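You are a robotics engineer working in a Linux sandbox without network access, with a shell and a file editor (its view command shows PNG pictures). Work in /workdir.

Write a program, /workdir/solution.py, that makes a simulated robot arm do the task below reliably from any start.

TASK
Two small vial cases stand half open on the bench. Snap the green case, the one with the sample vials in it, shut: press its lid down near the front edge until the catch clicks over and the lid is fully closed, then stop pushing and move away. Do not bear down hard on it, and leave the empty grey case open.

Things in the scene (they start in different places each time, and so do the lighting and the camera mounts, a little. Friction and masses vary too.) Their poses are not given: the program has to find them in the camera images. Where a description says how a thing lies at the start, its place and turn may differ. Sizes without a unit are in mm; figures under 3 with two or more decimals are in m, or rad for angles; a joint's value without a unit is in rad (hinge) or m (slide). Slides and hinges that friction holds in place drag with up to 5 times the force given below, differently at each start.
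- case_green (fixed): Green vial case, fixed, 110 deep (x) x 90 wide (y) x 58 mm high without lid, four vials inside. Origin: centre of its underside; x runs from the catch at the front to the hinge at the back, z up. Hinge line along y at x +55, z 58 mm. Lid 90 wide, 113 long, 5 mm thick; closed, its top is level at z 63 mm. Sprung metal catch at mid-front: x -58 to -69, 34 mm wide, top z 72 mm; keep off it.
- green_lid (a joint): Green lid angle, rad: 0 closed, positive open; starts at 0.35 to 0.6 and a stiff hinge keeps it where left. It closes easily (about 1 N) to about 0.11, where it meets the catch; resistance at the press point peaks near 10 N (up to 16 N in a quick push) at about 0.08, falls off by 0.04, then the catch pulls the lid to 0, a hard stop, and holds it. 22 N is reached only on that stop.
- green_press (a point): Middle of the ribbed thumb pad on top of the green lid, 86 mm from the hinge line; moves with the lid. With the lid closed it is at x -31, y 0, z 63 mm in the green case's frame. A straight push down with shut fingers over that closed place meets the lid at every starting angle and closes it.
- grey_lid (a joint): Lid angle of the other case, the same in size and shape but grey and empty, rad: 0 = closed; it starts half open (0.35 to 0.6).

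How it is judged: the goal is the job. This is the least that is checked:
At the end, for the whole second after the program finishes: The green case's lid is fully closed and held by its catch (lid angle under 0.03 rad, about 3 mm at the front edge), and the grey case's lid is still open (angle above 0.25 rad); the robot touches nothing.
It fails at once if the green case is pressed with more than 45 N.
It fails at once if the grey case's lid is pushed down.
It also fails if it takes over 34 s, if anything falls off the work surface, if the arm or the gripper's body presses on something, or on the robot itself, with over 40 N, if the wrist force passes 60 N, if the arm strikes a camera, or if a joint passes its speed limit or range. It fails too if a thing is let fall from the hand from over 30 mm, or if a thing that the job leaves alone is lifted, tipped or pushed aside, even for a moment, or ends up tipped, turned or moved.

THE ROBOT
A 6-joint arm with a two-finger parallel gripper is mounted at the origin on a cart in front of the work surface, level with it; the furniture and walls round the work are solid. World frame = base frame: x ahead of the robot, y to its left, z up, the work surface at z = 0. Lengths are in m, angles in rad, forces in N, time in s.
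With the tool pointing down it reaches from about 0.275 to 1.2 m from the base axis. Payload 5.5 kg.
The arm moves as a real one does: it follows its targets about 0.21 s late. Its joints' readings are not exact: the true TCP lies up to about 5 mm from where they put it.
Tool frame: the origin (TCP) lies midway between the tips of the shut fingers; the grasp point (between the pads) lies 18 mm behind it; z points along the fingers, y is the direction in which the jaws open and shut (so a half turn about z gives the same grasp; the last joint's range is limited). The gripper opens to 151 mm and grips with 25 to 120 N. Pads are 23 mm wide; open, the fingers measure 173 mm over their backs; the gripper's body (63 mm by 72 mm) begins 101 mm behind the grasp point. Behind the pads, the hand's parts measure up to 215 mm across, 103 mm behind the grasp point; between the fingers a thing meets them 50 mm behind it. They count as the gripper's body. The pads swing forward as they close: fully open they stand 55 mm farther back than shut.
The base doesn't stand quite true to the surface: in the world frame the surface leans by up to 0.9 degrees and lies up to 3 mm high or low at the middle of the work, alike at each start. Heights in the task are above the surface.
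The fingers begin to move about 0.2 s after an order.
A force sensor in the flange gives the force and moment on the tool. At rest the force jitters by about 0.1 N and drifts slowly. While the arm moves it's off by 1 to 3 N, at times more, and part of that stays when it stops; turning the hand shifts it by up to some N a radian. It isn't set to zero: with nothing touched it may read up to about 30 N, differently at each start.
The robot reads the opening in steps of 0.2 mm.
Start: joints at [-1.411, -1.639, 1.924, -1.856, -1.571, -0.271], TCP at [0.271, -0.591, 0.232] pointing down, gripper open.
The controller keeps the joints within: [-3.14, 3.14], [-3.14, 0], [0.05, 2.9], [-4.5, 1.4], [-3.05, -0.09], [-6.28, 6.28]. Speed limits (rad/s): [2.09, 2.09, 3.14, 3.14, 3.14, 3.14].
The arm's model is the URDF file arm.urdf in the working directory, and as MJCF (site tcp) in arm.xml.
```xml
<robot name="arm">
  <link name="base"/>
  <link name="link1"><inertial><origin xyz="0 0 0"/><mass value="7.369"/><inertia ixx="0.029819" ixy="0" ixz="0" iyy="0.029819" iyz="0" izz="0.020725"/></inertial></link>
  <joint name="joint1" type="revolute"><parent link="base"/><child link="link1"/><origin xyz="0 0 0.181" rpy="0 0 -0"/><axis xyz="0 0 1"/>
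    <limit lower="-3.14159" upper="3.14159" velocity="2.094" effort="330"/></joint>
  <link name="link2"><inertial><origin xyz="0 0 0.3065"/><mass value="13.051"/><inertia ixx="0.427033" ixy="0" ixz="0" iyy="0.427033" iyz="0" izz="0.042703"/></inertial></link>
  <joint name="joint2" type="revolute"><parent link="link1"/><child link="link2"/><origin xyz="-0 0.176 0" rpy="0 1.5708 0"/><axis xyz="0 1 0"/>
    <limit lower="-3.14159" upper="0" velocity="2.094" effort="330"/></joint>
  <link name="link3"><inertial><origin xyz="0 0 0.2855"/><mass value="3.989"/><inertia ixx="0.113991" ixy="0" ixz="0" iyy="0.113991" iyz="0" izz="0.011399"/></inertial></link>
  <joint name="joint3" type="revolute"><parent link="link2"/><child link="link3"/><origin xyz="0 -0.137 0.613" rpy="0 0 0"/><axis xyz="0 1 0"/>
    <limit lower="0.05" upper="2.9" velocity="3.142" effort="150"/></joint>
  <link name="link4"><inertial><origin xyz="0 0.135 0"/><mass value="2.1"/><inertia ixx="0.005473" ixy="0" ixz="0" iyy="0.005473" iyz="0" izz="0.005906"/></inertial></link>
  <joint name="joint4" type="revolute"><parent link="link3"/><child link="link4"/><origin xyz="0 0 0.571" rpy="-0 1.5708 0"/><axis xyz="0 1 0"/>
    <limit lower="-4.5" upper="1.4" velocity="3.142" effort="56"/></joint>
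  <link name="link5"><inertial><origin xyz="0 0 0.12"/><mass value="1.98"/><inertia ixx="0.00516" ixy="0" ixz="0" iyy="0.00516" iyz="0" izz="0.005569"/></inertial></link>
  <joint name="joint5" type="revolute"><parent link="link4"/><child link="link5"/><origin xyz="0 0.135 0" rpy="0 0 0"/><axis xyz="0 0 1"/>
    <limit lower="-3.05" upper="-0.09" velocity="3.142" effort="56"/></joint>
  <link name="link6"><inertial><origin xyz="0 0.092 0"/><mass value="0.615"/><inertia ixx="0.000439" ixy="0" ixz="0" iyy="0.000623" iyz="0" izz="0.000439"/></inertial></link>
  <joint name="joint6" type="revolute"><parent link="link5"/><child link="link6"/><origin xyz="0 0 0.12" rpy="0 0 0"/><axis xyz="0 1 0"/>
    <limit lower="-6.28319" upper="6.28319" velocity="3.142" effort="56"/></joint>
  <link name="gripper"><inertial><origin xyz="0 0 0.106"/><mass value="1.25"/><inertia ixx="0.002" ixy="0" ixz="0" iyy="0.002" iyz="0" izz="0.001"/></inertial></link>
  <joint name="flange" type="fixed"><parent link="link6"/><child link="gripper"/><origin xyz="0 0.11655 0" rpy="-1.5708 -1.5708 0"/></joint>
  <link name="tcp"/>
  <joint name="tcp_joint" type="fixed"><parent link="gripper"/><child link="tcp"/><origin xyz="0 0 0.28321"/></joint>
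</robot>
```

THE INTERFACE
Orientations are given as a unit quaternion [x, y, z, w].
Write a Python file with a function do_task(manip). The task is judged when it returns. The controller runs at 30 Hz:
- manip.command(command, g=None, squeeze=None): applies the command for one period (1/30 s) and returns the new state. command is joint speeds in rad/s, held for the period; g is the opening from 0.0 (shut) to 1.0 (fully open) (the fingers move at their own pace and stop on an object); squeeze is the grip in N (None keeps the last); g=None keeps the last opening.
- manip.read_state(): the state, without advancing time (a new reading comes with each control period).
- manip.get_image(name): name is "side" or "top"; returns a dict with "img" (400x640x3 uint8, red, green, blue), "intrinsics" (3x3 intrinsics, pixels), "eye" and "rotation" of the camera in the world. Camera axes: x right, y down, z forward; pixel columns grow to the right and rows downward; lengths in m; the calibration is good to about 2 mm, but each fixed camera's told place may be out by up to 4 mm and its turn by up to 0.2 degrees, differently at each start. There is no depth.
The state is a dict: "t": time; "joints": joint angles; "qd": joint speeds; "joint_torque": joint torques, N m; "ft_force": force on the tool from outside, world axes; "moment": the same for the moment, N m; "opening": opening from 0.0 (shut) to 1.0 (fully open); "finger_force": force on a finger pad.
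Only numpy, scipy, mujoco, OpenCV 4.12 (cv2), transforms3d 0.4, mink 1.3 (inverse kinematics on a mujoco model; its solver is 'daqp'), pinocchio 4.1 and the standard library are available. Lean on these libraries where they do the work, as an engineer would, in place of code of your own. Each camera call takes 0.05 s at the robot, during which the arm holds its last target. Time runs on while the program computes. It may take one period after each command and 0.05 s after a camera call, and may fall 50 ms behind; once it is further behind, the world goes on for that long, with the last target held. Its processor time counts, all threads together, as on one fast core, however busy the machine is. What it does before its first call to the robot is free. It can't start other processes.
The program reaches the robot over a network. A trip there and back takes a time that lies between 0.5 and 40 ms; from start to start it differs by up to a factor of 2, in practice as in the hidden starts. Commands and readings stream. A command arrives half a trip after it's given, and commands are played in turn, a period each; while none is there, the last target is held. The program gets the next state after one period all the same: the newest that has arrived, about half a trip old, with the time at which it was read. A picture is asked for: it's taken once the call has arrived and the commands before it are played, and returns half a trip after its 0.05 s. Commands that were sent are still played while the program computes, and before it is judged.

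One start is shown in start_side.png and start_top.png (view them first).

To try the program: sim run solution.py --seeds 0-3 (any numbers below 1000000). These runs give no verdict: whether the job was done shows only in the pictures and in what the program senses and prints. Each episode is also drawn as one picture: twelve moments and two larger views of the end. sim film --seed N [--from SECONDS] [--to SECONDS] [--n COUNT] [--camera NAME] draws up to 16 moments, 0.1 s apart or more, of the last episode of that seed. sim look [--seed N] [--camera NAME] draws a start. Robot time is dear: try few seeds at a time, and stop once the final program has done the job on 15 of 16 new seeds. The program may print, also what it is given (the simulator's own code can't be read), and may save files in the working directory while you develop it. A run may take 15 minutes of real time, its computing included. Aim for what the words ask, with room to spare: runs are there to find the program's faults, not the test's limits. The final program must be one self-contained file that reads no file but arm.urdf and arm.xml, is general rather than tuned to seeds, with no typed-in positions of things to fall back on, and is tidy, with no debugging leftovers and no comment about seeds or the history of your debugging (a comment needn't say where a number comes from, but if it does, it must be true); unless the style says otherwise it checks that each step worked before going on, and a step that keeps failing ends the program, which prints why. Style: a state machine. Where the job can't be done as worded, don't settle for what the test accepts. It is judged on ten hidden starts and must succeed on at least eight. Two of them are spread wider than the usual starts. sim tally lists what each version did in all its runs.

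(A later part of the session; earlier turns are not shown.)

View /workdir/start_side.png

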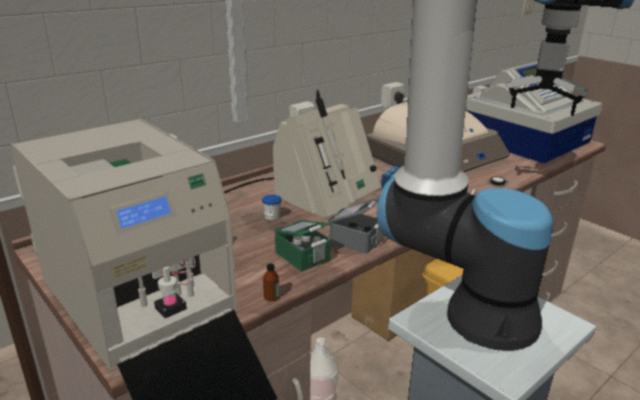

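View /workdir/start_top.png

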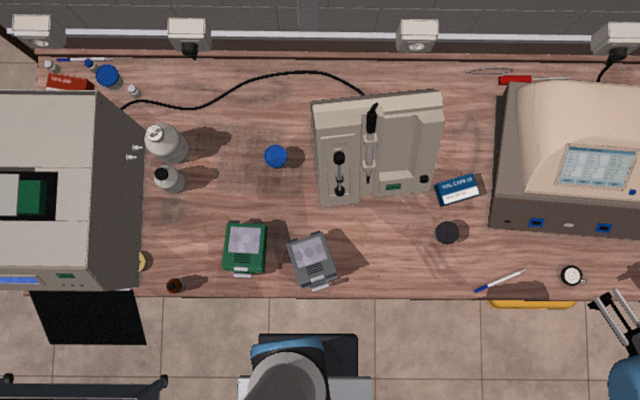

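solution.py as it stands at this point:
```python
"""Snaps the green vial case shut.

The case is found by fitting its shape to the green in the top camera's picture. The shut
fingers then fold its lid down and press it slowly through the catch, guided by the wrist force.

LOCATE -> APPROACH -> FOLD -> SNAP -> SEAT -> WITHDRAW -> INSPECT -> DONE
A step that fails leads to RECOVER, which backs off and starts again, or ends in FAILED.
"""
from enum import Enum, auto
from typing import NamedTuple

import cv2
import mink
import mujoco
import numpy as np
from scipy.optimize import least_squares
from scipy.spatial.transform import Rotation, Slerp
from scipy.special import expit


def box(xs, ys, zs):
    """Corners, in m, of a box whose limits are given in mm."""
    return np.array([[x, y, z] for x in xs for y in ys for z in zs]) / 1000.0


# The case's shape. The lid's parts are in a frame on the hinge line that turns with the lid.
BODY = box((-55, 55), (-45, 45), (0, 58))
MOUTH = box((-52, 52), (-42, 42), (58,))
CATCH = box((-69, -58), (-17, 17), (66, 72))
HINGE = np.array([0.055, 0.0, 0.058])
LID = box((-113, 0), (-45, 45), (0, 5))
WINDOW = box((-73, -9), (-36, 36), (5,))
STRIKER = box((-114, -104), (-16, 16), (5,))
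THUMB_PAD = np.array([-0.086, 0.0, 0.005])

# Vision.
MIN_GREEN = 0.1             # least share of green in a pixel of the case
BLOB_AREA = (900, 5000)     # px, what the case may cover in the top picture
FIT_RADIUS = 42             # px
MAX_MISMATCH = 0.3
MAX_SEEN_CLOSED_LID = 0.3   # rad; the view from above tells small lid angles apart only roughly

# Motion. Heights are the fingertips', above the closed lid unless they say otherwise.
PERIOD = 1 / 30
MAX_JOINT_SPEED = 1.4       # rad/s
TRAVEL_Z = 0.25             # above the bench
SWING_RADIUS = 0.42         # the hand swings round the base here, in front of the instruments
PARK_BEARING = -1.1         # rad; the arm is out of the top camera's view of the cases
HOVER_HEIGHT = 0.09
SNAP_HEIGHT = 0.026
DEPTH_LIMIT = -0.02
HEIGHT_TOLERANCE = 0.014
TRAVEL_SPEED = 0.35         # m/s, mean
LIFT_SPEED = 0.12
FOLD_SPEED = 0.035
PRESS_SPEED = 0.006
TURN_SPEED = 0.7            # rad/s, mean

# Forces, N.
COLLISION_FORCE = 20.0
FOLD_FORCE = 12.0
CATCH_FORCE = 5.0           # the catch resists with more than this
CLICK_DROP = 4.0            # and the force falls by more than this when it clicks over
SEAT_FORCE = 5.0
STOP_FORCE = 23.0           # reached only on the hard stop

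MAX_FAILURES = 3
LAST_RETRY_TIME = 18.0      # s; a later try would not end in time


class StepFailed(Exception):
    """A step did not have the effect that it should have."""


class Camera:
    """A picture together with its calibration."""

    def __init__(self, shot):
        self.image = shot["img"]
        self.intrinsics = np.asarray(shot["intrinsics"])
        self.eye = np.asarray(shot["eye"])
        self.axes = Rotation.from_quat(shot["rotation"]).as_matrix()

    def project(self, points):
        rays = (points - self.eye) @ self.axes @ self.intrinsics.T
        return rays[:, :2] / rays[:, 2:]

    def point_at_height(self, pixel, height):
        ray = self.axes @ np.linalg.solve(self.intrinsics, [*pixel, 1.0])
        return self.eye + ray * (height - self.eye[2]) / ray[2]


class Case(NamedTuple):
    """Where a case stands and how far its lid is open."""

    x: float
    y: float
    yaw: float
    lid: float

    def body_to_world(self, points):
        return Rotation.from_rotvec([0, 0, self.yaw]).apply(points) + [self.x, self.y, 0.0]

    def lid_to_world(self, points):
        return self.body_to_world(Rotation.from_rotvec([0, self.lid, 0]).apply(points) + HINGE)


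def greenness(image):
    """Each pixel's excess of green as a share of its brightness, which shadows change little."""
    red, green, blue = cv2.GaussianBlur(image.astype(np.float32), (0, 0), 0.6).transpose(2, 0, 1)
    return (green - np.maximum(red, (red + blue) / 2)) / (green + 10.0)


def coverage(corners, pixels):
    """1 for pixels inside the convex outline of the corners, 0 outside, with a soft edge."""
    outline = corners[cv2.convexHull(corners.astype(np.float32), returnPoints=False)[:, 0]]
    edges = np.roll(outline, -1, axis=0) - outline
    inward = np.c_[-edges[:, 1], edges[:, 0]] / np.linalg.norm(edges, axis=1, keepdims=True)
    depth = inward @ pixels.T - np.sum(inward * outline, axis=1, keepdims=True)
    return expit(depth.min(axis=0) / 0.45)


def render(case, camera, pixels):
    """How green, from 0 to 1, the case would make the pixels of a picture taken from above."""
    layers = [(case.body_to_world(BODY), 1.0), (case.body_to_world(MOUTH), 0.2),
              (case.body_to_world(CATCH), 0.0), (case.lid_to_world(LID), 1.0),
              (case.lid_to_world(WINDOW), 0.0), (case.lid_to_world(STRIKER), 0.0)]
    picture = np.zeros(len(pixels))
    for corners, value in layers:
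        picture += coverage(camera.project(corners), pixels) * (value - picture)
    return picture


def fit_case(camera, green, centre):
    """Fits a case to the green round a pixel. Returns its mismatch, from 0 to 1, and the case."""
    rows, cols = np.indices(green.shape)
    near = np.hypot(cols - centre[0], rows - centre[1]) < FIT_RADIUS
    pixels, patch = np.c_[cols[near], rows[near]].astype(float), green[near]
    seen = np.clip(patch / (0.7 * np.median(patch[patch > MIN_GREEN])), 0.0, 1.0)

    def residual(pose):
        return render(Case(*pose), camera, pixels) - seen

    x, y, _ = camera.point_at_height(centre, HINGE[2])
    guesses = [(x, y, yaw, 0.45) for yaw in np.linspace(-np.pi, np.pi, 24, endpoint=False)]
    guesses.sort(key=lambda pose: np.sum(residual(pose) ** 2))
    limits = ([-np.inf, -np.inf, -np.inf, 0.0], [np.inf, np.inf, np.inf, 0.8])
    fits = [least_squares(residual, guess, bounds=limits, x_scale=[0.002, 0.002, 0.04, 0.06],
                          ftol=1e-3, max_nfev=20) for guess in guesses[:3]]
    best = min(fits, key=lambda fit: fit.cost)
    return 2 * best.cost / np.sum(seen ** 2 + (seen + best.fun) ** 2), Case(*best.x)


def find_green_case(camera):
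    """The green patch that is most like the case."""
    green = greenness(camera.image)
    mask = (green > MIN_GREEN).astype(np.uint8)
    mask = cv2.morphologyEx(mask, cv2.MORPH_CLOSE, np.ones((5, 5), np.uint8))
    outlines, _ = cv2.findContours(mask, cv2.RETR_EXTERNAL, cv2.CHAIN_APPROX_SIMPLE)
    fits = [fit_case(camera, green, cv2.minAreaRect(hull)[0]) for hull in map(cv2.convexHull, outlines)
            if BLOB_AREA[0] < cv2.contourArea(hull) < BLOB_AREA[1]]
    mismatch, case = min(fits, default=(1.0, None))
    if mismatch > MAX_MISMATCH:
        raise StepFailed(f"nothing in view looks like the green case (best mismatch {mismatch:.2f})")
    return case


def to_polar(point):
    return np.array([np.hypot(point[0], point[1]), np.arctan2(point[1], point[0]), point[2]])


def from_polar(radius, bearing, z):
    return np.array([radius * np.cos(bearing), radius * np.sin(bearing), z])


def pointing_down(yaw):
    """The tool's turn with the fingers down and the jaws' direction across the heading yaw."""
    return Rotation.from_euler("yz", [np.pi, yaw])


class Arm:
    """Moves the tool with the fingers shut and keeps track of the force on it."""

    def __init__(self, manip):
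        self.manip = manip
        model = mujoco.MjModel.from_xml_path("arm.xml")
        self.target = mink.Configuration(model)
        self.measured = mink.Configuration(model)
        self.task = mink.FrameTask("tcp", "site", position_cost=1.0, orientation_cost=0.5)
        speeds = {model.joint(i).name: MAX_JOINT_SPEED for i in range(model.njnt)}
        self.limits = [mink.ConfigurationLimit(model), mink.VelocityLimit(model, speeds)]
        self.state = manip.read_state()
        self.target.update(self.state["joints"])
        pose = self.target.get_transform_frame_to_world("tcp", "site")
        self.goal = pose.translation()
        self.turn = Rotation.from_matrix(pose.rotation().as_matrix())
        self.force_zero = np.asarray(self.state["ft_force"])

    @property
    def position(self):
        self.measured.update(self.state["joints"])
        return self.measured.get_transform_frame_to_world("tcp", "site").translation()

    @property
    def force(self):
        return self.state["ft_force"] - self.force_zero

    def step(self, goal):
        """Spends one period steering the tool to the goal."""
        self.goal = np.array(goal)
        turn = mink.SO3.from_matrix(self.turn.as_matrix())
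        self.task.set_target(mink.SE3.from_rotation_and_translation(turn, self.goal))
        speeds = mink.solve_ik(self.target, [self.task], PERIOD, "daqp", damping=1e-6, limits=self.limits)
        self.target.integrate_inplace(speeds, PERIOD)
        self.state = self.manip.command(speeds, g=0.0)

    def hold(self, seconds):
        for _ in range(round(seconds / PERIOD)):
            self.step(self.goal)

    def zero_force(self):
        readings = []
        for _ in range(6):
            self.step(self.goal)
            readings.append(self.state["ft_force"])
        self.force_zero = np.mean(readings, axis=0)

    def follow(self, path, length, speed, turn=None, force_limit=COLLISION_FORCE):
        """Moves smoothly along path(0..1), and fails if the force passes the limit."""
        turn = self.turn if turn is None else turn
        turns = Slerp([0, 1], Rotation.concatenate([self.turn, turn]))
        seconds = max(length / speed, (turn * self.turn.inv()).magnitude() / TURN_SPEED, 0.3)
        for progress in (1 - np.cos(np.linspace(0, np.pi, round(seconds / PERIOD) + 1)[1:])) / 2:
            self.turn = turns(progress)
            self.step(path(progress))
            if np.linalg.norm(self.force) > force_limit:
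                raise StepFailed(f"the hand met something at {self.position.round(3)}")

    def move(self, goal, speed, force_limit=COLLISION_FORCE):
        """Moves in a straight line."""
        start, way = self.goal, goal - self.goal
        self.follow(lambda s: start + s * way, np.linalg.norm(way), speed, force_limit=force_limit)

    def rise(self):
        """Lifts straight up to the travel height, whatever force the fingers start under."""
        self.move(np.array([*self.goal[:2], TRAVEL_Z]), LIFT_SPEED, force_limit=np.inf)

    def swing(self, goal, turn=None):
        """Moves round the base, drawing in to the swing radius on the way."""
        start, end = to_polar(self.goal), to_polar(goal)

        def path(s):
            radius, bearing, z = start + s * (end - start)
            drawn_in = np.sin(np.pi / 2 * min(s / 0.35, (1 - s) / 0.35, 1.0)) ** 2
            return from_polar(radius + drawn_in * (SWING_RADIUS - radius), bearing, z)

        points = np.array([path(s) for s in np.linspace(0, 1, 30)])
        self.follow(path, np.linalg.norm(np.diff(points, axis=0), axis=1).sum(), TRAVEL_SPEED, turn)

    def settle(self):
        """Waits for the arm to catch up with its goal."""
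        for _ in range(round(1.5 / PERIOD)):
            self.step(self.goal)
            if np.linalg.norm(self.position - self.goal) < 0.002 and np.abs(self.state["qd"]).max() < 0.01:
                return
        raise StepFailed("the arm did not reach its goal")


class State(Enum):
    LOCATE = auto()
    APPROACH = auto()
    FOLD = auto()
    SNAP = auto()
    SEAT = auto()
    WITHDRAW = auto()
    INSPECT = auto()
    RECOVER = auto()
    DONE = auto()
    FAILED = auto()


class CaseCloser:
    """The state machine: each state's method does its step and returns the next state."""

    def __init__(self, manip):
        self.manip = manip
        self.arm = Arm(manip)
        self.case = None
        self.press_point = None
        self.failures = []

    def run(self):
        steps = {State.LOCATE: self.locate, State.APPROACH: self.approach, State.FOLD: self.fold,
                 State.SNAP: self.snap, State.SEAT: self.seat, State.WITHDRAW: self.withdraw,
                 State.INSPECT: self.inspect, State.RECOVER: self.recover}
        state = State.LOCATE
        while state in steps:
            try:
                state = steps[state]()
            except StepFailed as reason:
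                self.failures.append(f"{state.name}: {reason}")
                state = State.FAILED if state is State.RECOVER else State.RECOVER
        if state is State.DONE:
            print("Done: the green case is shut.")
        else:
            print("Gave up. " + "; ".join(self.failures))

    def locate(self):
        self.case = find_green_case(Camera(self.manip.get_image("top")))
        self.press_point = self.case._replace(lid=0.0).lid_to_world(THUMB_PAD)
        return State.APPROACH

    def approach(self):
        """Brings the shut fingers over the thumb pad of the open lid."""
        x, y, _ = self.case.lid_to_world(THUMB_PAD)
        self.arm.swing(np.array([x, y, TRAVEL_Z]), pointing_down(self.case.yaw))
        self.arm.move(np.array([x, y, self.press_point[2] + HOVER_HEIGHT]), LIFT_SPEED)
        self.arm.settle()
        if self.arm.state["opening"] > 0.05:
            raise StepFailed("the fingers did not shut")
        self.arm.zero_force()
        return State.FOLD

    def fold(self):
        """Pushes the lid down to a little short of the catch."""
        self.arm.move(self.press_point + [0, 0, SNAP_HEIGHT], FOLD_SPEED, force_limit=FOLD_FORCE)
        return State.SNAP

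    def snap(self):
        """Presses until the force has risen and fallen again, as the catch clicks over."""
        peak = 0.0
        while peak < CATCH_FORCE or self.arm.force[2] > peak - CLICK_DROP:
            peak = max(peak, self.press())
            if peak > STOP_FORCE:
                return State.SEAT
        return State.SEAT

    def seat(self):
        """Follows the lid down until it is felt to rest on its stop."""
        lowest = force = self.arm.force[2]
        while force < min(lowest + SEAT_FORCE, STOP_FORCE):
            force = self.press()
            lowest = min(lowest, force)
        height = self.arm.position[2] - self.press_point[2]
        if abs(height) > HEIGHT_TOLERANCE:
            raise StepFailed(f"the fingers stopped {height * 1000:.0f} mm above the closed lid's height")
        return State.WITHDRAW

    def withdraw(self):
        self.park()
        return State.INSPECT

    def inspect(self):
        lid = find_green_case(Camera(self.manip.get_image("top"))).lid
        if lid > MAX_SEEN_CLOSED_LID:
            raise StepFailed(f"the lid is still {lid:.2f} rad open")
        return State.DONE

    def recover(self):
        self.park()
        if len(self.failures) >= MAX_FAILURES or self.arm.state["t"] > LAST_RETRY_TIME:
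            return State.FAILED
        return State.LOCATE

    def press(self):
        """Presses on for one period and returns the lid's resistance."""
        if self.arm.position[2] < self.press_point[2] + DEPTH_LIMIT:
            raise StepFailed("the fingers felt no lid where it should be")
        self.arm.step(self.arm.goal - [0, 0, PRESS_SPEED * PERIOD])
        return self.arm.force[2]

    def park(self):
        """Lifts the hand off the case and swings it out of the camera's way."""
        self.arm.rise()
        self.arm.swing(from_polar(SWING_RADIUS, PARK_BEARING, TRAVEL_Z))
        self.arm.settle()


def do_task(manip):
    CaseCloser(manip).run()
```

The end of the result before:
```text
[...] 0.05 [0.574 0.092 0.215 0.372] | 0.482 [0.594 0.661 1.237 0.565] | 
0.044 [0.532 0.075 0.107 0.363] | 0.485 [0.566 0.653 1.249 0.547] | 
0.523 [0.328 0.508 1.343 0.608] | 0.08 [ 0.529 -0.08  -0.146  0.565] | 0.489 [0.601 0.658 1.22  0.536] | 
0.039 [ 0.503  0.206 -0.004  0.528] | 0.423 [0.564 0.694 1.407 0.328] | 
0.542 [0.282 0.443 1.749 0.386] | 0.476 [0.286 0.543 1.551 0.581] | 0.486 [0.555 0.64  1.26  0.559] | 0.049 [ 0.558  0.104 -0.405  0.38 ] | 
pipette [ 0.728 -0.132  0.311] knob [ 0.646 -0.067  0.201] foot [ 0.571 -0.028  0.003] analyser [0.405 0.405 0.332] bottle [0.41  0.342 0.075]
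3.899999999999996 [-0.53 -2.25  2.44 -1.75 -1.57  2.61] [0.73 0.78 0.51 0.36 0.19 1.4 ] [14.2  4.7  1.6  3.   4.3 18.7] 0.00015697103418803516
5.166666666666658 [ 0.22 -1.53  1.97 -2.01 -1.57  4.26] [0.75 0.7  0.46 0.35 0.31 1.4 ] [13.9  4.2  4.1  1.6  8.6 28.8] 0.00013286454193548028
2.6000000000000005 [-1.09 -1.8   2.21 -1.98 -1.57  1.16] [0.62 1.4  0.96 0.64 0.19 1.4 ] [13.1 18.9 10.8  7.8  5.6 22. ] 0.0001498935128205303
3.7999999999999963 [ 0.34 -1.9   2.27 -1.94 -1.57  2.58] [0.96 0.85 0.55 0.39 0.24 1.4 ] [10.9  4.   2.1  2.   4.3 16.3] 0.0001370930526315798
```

```bash
cd /workdir; python - <<'E'
s=open('solution.py').read()
s=s.replace('Rotation.from_euler("yz", [np.pi, yaw])','Rotation.from_euler("xz", [np.pi, yaw])')
s=s.replace('''            drawn_in = np.sin(np.pi / 2 * min(s / 0.35, (1 - s) / 0.35, 1.0)) ** 2
            return from_polar(radius + drawn_in * (SWING_RADIUS - radius), bearing, z)''','''            return from_polar(radius + 3 * s * (1 - s) * (SWING_RADIUS - radius), bearing, z)''')
s=s.replace("drawing in to the swing","drawing in towards the swing").replace("SWING_RADIUS = 0.42 ","SWING_RADIUS = 0.40 ").replace("TRAVEL_SPEED = 0.35 ","TRAVEL_SPEED = 0.3  ")
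open('solution.py','w').write(s)
E
OMP_NUM_THREADS=1 python dev3.py | tail -4
cat > logtail.py <<'E'


import pickle, time
def do_task(manip):
    k = CaseCloser(manip); log = []; cur = ['']; shots=[]
    st = k.arm.step
    def step(goal):
        st(goal); a = k.arm
        log.append((cur[0], a.state['t'], *a.goal, *a.position, *a.force, a.state['opening']))
    k.arm.step = step
    for n in "locate approach fold snap seat withdraw inspect recover".split():
        def w(f=getattr(k, n), n=n):
            cur[0] = n
            if n=='inspect':
                shots.extend([manip.get_image('top'),manip.get_image('side')])
            r = f()
            a=k.arm
            print(n, 't=%.1f'%a.state['t'], 'h=%.1f'%((a.position[2]-.063)*1e3), 'F', a.force.round(1), np.round(k.case,3) if n=='locate' else '')
            return r
        if hasattr(k,n): setattr(k, n, w)
    k.run(); print(k.failures)
    pickle.dump((k.case,log,shots), open(f"data/log_{time.time_ns()}.pkl", "wb"))
E
cat solution.py logtail.py > logged.py; sim run logged.py --seeds 0-1
```

```text
3.0999999999999988 [-0.53 -2.25  2.44 -1.75 -1.57 -0.53] [0.82 0.66 0.47 0.36 0.   0.23] [1.3 2.1 1.9 1.5 0.  0.9] 0.00013935048387096643
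4.266666666666661 [ 0.22 -1.53  1.97 -2.01 -1.57  1.12] [0.84 0.39 0.31 0.35 0.   0.73] [0.9 0.8 1.  1.4 0.  0.8] 0.00012390741406249905
3.933333333333329 [-1.09 -1.8   2.21 -1.98 -1.57 -1.99] [0.26 0.42 0.3  0.38 0.   0.96] [0.3 0.9 1.1 1.6 0.  1.2] 0.00013124481355933595
4.199999999999995 [ 0.34 -1.9   2.27 -1.94 -1.57 -0.56] [0.92 0.39 0.28 0.39 0.   0.21] [0.9 0.8 1.2 1.6 0.  0.3] 0.00013282499206349976
seed 0: ran (16.71 s, 0.62 s of it while the program computed)
  peaks (forces smoothed over 0.04 s; joint_speed as a share of its limit): {'wrist_N': 21.39, 'joint_speed': 0.51}
  printed:
    locate t=0.0 h=169.0 F [0. 0. 0.] [ 0.526  0.169 -0.366  0.568]
    approach t=4.5 h=90.1 F [-0.2 -0.1  0.1] 
    fold t=6.4 h=28.7 F [-1.5  0.6  2.4] 
    snap t=9.7 h=8.2 F [-9.9  0.4 14.4] 
    seat t=10.7 h=1.8 F [-5.2  0.8  9.4] 
    withdraw t=14.9 h=187.0 F [-0.1 -0.2  0. ] 
    inspect t=14.9 h=187.0 F [-0.1 -0.2  0. ] 
    Done: the green case is shut.
    []
seed 1: ran (15.27 s, 1.41 s of it while the program computed)
  peaks (forces smoothed over 0.04 s; joint_speed as a share of its limit): {'wrist_N': 20.09, 'joint_speed': 0.46}
  printed:
    locate t=0.0 h=169.0 F [0. 0. 0.] [ 0.456 -0.273  0.248  0.271]
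    approach t=4.4 h=90.1 F [-0.   0.  -0.1] 
    fold t=6.3 h=29.0 F [-2.  -0.3  2.6] 
    snap t=9.4 h=9.0 F [-9.7  1.4 13.8] 
    seat t=10.3 h=3.4 F [-3.3 -0.4  8.6] 
    withdraw t=13.3 h=187.0 F [0.6 0.  0.5] 
    inspect t=13.3 h=187.0 F [0.6 0.  0.5] 
    Done: the green case is shut.
    []
seed 0 drawn, picture: /workdir/pics/film_8_0.png
seed 1 drawn, picture: /workdir/pics/film_8_1.png
2 run
```

```bash
cd /workdir; cat > plot.py <<'E'
import sys,glob,pickle,numpy as np,cv2
from solution import Case
import __main__
fs=sorted(glob.glob('data/log*'))[-int(sys.argv[1]):]
class U(pickle.Unpickler):
    def find_class(s,m,n): return Case if n=='Case' else super().find_class(m,n)
for f in fs:
    c,log,_=U(open(f,'rb')).load()
    L=[l for l in log if l[0] in('fold','snap','seat','withdraw')]
    for l in L[:230:3]: print(l[0],'%.2f goal %.1f z %.1f'%(l[1],l[4]*1e3-63,l[7]*1e3-63),np.round(l[8:11],1))
E
ls data; python plot.py 1
```

View /workdir/pics/film_8_0.png

```text
cap_1799221148481397148.pkl
cap_1799221148546819486.pkl
cap_1799221148812334191.pkl
cap_1799221149219880499.pkl
cap_1799221152813255573.pkl
cap_1799221152923922788.pkl
log_1799221451751098515.pkl
log_1799221452338785980.pkl
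fold 4.58 goal 90.0 z 90.0 [-0.1 -0.1 -0. ]
fold 4.67 goal 89.2 z 90.0 [-0.2  0.  -0.1]
fold 4.78 goal 87.6 z 89.7 [-0.3 -0.5  0.3]
fold 4.88 goal 85.3 z 88.9 [-0.3 -0.5  0.1]
fold 4.97 goal 82.1 z 87.5 [-0.5 -0.4 -0.3]
fold 5.08 goal 78.3 z 85.2 [-0.1 -0.9  0.3]
fold 5.17 goal 74.0 z 82.3 [-1.1 -1.4  0.8]
fold 5.28 goal 69.2 z 78.7 [-0.4 -0.9  0.6]
fold 5.38 goal 64.1 z 74.5 [-0.4  0.5  0.9]
fold 5.47 goal 58.9 z 69.9 [-0.4 -0.3  0.8]
fold 5.58 goal 53.6 z 64.9 [-0.3 -0.1  0.6]
fold 5.67 goal 48.4 z 59.9 [ 1.1 -0.6  2.7]
fold 5.78 goal 43.6 z 54.8 [-0.4 -0.7  2.8]
fold 5.88 goal 39.0 z 49.7 [-0.4 -0.2  3.2]
fold 5.97 goal 35.1 z 44.8 [-0.8 -0.2  3.6]
fold 6.08 goal 31.7 z 40.3 [-1.3  1.1  2.7]
fold 6.17 goal 29.1 z 36.3 [-1.3  0.4  3.4]
fold 6.28 goal 27.2 z 32.9 [-1.5  0.4  2.4]
fold 6.38 goal 26.2 z 30.1 [-0.5  0.7  2.3]
snap 6.47 goal 25.8 z 28.2 [-1.7  1.   3.2]
snap 6.58 goal 25.2 z 27.0 [-1.8  0.4  2.6]
snap 6.67 goal 24.6 z 26.1 [-1.7  0.7  3.1]
snap 6.78 goal 24.0 z 25.4 [-1.8  0.5  2.6]
snap 6.88 goal 23.4 z 24.8 [-2.   0.8  2.5]
snap 6.97 goal 22.8 z 24.2 [-2.   1.   2.8]
snap 7.08 goal 22.2 z 23.6 [-2.   0.7  2.6]
snap 7.17 goal 21.6 z 23.0 [-2.2  1.2  2.6]
snap 7.28 goal 21.0 z 22.4 [-1.4  1.   2.1]
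snap 7.38 goal 20.4 z 21.8 [-1.   0.6  2.4]
snap 7.47 goal 19.8 z 21.2 [-1.1  0.4  2. ]
snap 7.58 goal 19.2 z 20.6 [-1.   0.8  2.2]
snap 7.67 goal 18.6 z 20.0 [-1.2  0.9  2.3]
snap 7.78 goal 18.0 z 19.4 [-0.9  1.2  2.2]
snap 7.88 goal 17.4 z 18.8 [-0.7  1.2  2.2]
snap 7.97 goal 16.8 z 18.2 [-1.3  0.5  2.2]
snap 8.07 goal 16.2 z 17.6 [-0.7  1.2  2.5]
snap 8.18 goal 15.6 z 16.9 [-1.1  1.   2.6]
snap 8.28 goal 15.0 z 16.3 [-1.2  0.7  2.7]
snap 8.38 goal 14.4 z 15.7 [-1.6  0.1  2.5]
snap 8.47 goal 13.8 z 15.1 [-1.7  0.2  3.2]
snap 8.57 goal 13.2 z 14.5 [-1.6  0.3  2.7]
snap 8.68 goal 12.6 z 13.9 [-1.8  0.2  2.5]
snap 8.78 goal 12.0 z 13.3 [-0.9  0.4  2.5]
snap 8.88 goal 11.4 z 12.7 [-1.8  0.4  2.2]
snap 8.97 goal 10.8 z 12.1 [-1.8 -0.3  2.8]
snap 9.07 goal 10.2 z 11.5 [-3.4 -0.   5. ]
snap 9.18 goal 9.6 z 11.1 [-6.8  0.4 11.6]
snap 9.28 goal 9.0 z 10.6 [-8.7  0.9 15.1]
snap 9.38 goal 8.4 z 10.1 [-9.7  1.1 17. ]
snap 9.47 goal 7.8 z 9.5 [-10.9   0.9  18.3]
snap 9.57 goal 7.2 z 8.9 [-11.9   1.1  18.7]
snap 9.68 goal 6.6 z 8.2 [-9.9  0.4 14.4]
seat 9.78 goal 6.0 z 7.5 [-10.5   0.7  14.7]
seat 9.88 goal 5.4 z 6.9 [-10.    1.3  13.4]
seat 9.97 goal 4.8 z 6.2 [-10.2   1.   13. ]
seat 10.07 goal 4.2 z 5.5 [-9.7  1.8 11.6]
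seat 10.18 goal 3.6 z 4.9 [-6.4  1.6  8.1]
seat 10.28 goal 3.0 z 4.3 [-5.7  0.7  7.1]
seat 10.38 goal 2.4 z 3.7 [-4.6  1.   5.9]
seat 10.47 goal 1.8 z 3.1 [-4.1  1.3  5.2]
seat 10.57 goal 1.2 z 2.5 [-3.   0.8  3.7]
seat 10.68 goal 0.6 z 1.9 [-2.8  0.8  5.2]
withdraw 10.78 goal 1.2 z 1.5 [-9.3  1.3 16.5]
withdraw 10.88 goal 5.6 z 1.5 [-9.  1. 15.]
withdraw 10.97 goal 13.4 z 2.7 [ 0.1 -0.6  0. ]
withdraw 11.07 goal 24.5 z 6.8 [-0.8 -0.1 -1.4]
withdraw 11.18 goal 38.4 z 14.0 [-1.5 -0.1 -1. ]
withdraw 11.28 goal 54.4 z 24.3 [-1.8 -0.3 -0.3]
withdraw 11.38 goal 72.1 z 37.3 [-0.3 -1.  -0. ]
withdraw 11.47 goal 90.6 z 52.6 [-0.  -0.2 -2.6]
withdraw 11.57 goal 109.2 z 69.4 [ 0.2 -0.2  0.2]
withdraw 11.68 goal 127.2 z 87.3 [-0.4 -1.6  0.7]
withdraw 11.78 goal 143.9 z 105.4 [-0.1 -0.6  0.7]
withdraw 11.88 goal 158.6 z 123.1 [-0.6 -1.2  0.2]
withdraw 11.97 goal 170.6 z 139.6 [-0.1 -1.3 -0. ]
withdraw 12.07 goal 179.6 z 154.2 [0.2 0.5 0.5]
withdraw 12.18 goal 185.1 z 166.4 [-0.3 -0.3 -0.5]
```

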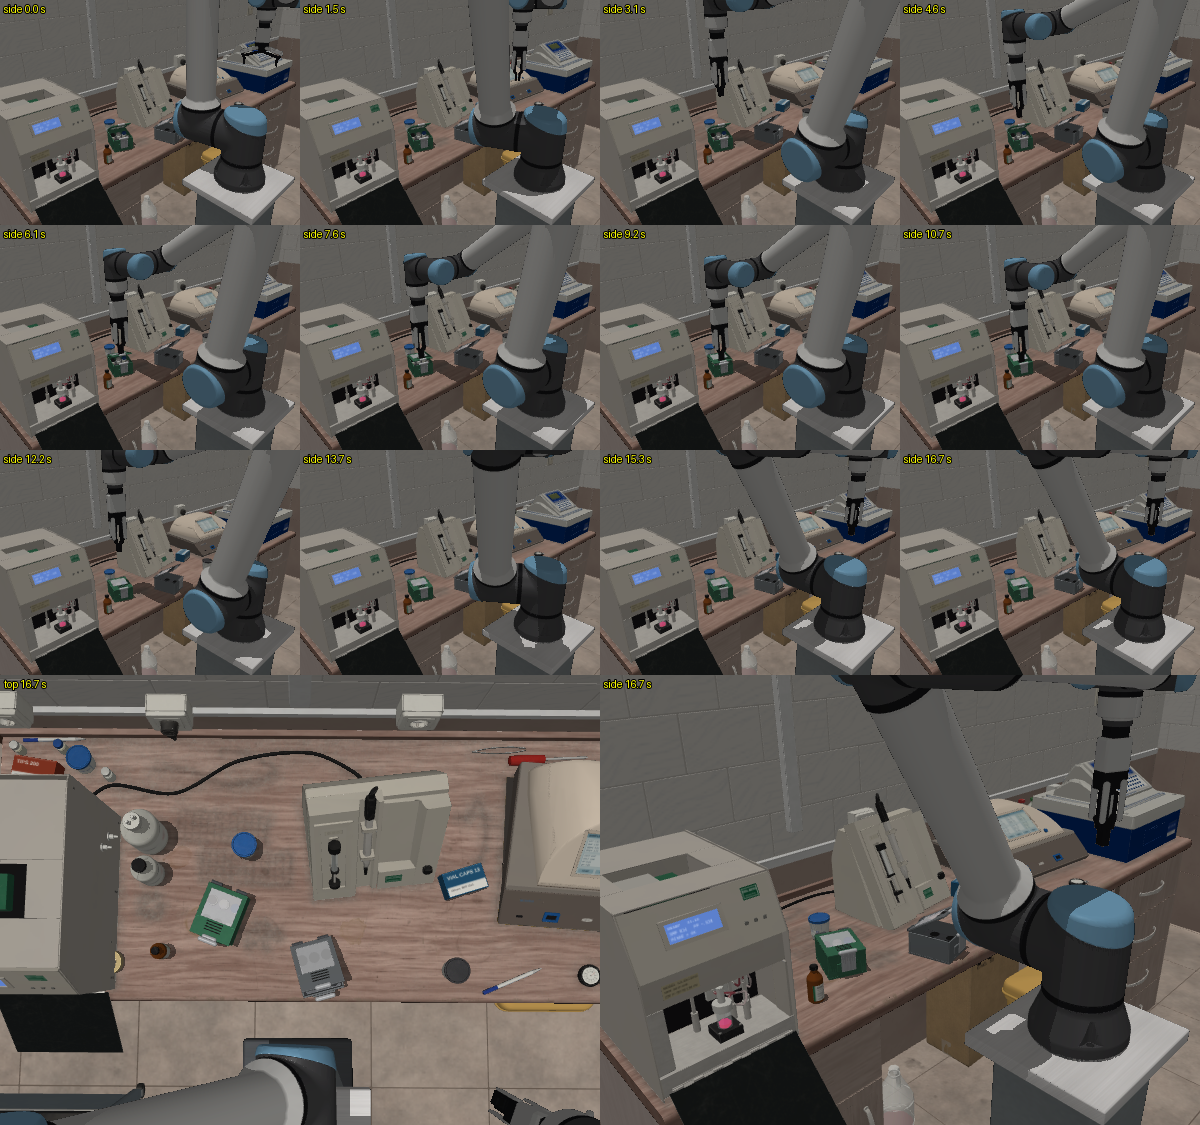

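```bash
cd /workdir; python - <<'E'
s=open('solution.py').read()
def rep(a,b):
    global s
    assert s.count(a)==1,a
    s=s.replace(a,b)
rep("LOCATE -> APPROACH -> FOLD -> SNAP -> SEAT -> WITHDRAW -> INSPECT -> DONE","LOCATE -> APPROACH -> FOLD -> MEET_CATCH -> SNAP -> SEAT -> WITHDRAW -> DONE")
rep("MAX_SEEN_CLOSED_LID = 0.3   # rad; the view from above tells small lid angles apart only roughly\n","")
rep("HEIGHT_TOLERANCE = 0.014\n","""HEIGHT_TOLERANCE = 0.014
MIN_CATCH_TRAVEL = 0.006    # from meeting the catch to the stop the pad goes down about 9.5 mm
PRESS_SLANT = 0.15          # forward per down, as the pad moves, so that the fingers do not drag on it
""")
rep("PRESS_SPEED = 0.006","PRESS_SPEED = 0.005")
rep("TRAVEL_SPEED = 0.3  ","TRAVEL_SPEED = 0.35 ")
a=s.index("FOLD_FORCE = 12.0");b=s.index("MAX_FAILURES")
s=s[:a]+'''FOLD_FORCE = 14.0
FREE_FORCE = 6.0            # a hand that touches nothing reads less
CONTACT_RISE = 5.0          # a rise by this much marks the catch, and after the click the stop
STOP_FORCE = 26.0           # more than the catch can resist, sensor error included

'''+s[b:]
rep("LAST_RETRY_TIME = 18.0","LAST_RETRY_TIME = 17.5")
rep("    SNAP = auto()\n","    MEET_CATCH = auto()\n    SNAP = auto()\n")
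rep("    INSPECT = auto()\n","")
rep("""                 State.SNAP: self.snap, State.SEAT: self.seat, State.WITHDRAW: self.withdraw,
                 State.INSPECT: self.inspect, State.RECOVER: self.recover}""","""                 State.MEET_CATCH: self.meet_catch, State.SNAP: self.snap, State.SEAT: self.seat,
                 State.WITHDRAW: self.withdraw, State.RECOVER: self.recover}""")
rep("        self.press_point = None\n","""        self.press_point = None     # the thumb pad with the lid closed
        self.press_line = None      # the way back from there, per unit of height
        self.hinge_drag = None
        self.catch_height = None
""")
rep("""lid_to_world(THUMB_PAD)
        return State.APPROACH""","""lid_to_world(THUMB_PAD)
        self.press_line = Rotation.from_rotvec([0, 0, self.case.yaw]).apply([PRESS_SLANT, 0.0, 1.0])
        return State.APPROACH""")
a=s.index("        self.arm.move(self.press_point + [0, 0, SNAP");b=s.index("def do_task")
s=s[:a]+'''        self.arm.move(self.press_point + SNAP_HEIGHT * self.press_line, FOLD_SPEED, force_limit=FOLD_FORCE)
        return State.MEET_CATCH

    def meet_catch(self):
        """Presses slowly until the force rises above the drag of the hinge."""
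        forces = [self.press()]
        while forces[-1] < np.median(forces) + CONTACT_RISE:
            forces.append(self.press())
        self.hinge_drag = np.median(forces)
        self.catch_height = self.height
        return State.SNAP

    def snap(self):
        """Presses until the catch has clicked over: its resistance has passed the peak and halved."""
        peak = 0.0
        while (force := self.press()) < STOP_FORCE:
            resistance = force - self.hinge_drag
            peak = max(peak, resistance)
            if resistance < peak / 2 and self.catch_height - self.height > MIN_CATCH_TRAVEL / 2:
                break
        return State.SEAT

    def seat(self):
        """Follows the lid down until it is felt to rest on its stop."""
        lowest = force = self.arm.force[2]
        while force < STOP_FORCE:
            past_catch = self.catch_height - self.height > MIN_CATCH_TRAVEL
            if past_catch and force > max(lowest, self.hinge_drag) + CONTACT_RISE:
                break
            force = self.press()
            lowest = min(lowest, force)
        if abs(self.height) > HEIGHT_TOLERANCE:
            raise StepFailed(f"the fingers stopped {self.height * 1000:+.0f} mm from the closed lid's height")
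        return State.WITHDRAW

    def withdraw(self):
        self.arm.rise()
        self.arm.settle()
        if np.linalg.norm(self.arm.force) > FREE_FORCE:
            raise StepFailed("the hand still touches something")
        return State.DONE

    def recover(self):
        """Lifts the hand and, if another try is possible, swings it out of the camera's way."""
        self.arm.rise()
        if len(self.failures) >= MAX_FAILURES or self.arm.state["t"] > LAST_RETRY_TIME:
            return State.FAILED
        self.arm.swing(from_polar(SWING_RADIUS, PARK_BEARING, TRAVEL_Z))
        self.arm.settle()
        return State.LOCATE

    @property
    def height(self):
        """The fingertips' height above the closed lid."""
        return self.arm.position[2] - self.press_point[2]

    def press(self):
        """Presses on for one period and returns the upward force on the fingers."""
        if self.height < DEPTH_LIMIT:
            raise StepFailed("the fingers felt no lid where it should be")
        self.arm.step(self.arm.goal - PRESS_SPEED * PERIOD * self.press_line)
        return self.arm.force[2]


'''+s[b:]
rep("LAST_RETRY_TIME = 17.5","LAST_RETRY_TIME = 14.5")
open('solution.py','w').write(s)
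E
cat > logtail.py <<'E'


import pickle, time
def do_task(manip):
    k = CaseCloser(manip); log = []; cur = ['']
    st = k.arm.step
    def step(goal):
        st(goal); a = k.arm
        log.append((cur[0], a.state['t'], *a.goal, *a.position, *a.force, a.state['opening']))
    k.arm.step = step
    out=[]
    for n in "locate approach fold meet_catch snap seat withdraw recover".split():
        def w(f=getattr(k, n), n=n):
            cur[0] = n; i=len(log)
            r = f()
            F=[l[10] for l in log[i:]] or [0]
            out.append('%s t%.1f h%.1f F%.1f..%.1f'%(n,k.arm.state['t'],k.height*1e3,min(F),max(F)))
            return r
        setattr(k, n, w)
    k.run(); print(np.round(k.case,3),k.failures,'end F',k.arm.force.round(1)); print(' | '.join(out[2:]))
    pickle.dump((k.case,log,[manip.get_image('top'),manip.get_image('side')]), open(f"data/log_{time.time_ns()}.pkl", "wb"))
E
cat solution.py logtail.py > logged.py; sim run logged.py --seeds 1-4; sim run logged.py --seeds 8,20,21; python plot.py 1 | sed -n 45,77p
```

```text
seed 1: ran (14.51 s, 0.91 s of it while the program computed)
  peaks (forces smoothed over 0.04 s; joint_speed as a share of its limit): {'wrist_N': 18.62, 'joint_speed': 0.27}
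  printed:
    Done: the green case is shut.
    [ 0.456 -0.273  0.248  0.271] [] end F [ 0.7 -0.6  0.3]
    fold t6.3 h29.0 F-0.3..3.5 | meet_catch t9.1 h13.1 F1.9..8.7 | snap t10.1 h8.6 F10.3..18.6 | seat t11.1 h3.3 F2.0..14.0 | withdraw t13.1 h186.7 F-1.8..15.2
seed 2: ran (15.25 s, 0.82 s of it while the program computed)
  peaks (forces smoothed over 0.04 s; joint_speed as a share of its limit): {'wrist_N': 19.44, 'joint_speed': 0.49}
  printed:
    Done: the green case is shut.
    [ 0.511  0.214 -0.043  0.489] [] end F [-0.5 -0.2 -1.7]
    fold t6.6 h28.9 F-1.3..1.9 | meet_catch t9.9 h10.7 F0.1..6.7 | snap t11.0 h5.2 F8.1..16.2 | seat t11.8 h1.3 F0.6..8.7 | withdraw t13.8 h186.7 F-2.9..15.6
seed 3: ran (13.63 s, 0.37 s of it while the program computed)
  peaks (forces smoothed over 0.04 s; joint_speed as a share of its limit): {'wrist_N': 20.14, 'joint_speed': 0.42}
  printed:
    Done: the green case is shut.
    [ 0.447 -0.11  -0.184  0.336] [] end F [-0.2  0.5 -0.1]
    fold t5.2 h29.0 F-0.6..3.6 | meet_catch t8.3 h12.0 F2.3..9.7 | snap t9.4 h6.4 F11.1..19.0 | seat t10.2 h2.4 F3.0..10.8 | withdraw t12.2 h186.6 F-2.0..16.5
seed 4: ran (14.42 s, 0.32 s of it while the program computed)
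  peaks (forces smoothed over 0.04 s; joint_speed as a share of its limit): {'wrist_N': 17.07, 'joint_speed': 0.47}
  printed:
    Done: the green case is shut.
    [ 0.607  0.182 -0.506  0.469] [] end F [-0.1 -0.3 -0.1]
    fold t6.1 h28.9 F-0.9..1.1 | meet_catch t9.1 h12.5 F-1.0..6.0 | snap t10.1 h7.5 F7.6..16.2 | seat t11.1 h2.5 F-0.0..10.6 | withdraw t13.0 h186.5 F-2.5..13.8
seed 1 drawn, picture: /workdir/pics/film_12_1.png
seed 2 drawn, picture: /workdir/pics/film_12_2.png
seed 3 drawn, picture: /workdir/pics/film_12_3.png
seed 4 drawn, picture: /workdir/pics/film_12_4.png
4 run
seed 8: ran (15.22 s, 0.48 s of it while the program computed)
  peaks (forces smoothed over 0.04 s; joint_speed as a share of its limit): {'wrist_N': 17.12, 'joint_speed': 0.5}
  printed:
    Done: the green case is shut.
    [0.442 0.266 0.234 0.45 ] [] end F [-0.7  0.3 -0.2]
    fold t6.4 h29.1 F-0.9..1.6 | meet_catch t9.8 h10.3 F0.1..7.6 | snap t11.0 h4.6 F8.1..16.0 | seat t11.8 h0.4 F-0.1..9.0 | withdraw t13.8 h186.6 F-1.9..16.1
seed 20: ran (13.49 s, 0.53 s of it while the program computed)
  peaks (forces smoothed over 0.04 s; joint_speed as a share of its limit): {'wrist_N': 19.49, 'joint_speed': 0.4}
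  printed:
    Done: the green case is shut.
    [ 0.411 -0.226 -0.237  0.411] [] end F [-0.7 -0.5 -0.9]
    fold t5.2 h29.0 F-1.3..2.4 | meet_catch t8.2 h12.3 F0.7..7.3 | snap t9.2 h7.6 F8.6..17.7 | seat t10.2 h2.6 F1.2..11.4 | withdraw t12.1 h186.5 F-2.1..14.2
seed 21: ran (14.11 s, 0.08 s of it while the program computed)
  peaks (forces smoothed over 0.04 s; joint_speed as a share of its limit): {'wrist_N': 17.7, 'joint_speed': 0.47}
  printed:
    Done: the green case is shut.
    [ 0.445  0.066 -0.743  0.497] [] end F [ 0.1 -0.3 -0.3]
    fold t5.5 h29.1 F-0.8..2.6 | meet_catch t8.7 h11.2 F0.7..8.0 | snap t9.8 h5.6 F9.2..16.9 | seat t10.7 h1.5 F1.1..9.2 | withdraw t12.7 h186.7 F-2.1..15.5
seed 8 drawn, picture: /workdir/pics/film_15_8.png
seed 20 drawn, picture: /workdir/pics/film_15_20.png
seed 21 drawn, picture: /workdir/pics/film_15_21.png
3 run
withdraw 12.38 goal 59.2 z 26.1 [ 0.8 -1.1 -0.5]
withdraw 12.48 goal 77.4 z 39.8 [0.5 0.  0.2]
withdraw 12.58 goal 96.1 z 55.7 [-0.7 -1.1 -1. ]
withdraw 12.68 goal 114.8 z 73.0 [-0.7 -0.2 -1.7]
withdraw 12.78 goal 132.6 z 91.1 [-0.3  0.4 -0.4]
withdraw 12.88 goal 148.8 z 109.3 [ 0.8 -0.5 -0.5]
withdraw 12.98 goal 162.7 z 126.9 [-0.9 -0.1 -0.8]
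withdraw 13.08 goal 173.9 z 143.1 [-0.8 -0.3 -0.1]
withdraw 13.18 goal 181.8 z 157.3 [-0.1 -0.4 -0.8]
withdraw 13.28 goal 186.2 z 168.9 [-0.3  1.7  0.2]
withdraw 13.38 goal 187.0 z 177.5 [-1.  -0.7  0.4]
withdraw 13.48 goal 187.0 z 182.7 [-0.9 -0.9  0.3]
withdraw 13.58 goal 187.0 z 185.2 [-0.   0.   0.2]
withdraw 13.68 goal 187.0 z 186.2 [-0.4  0.4 -0.2]
```

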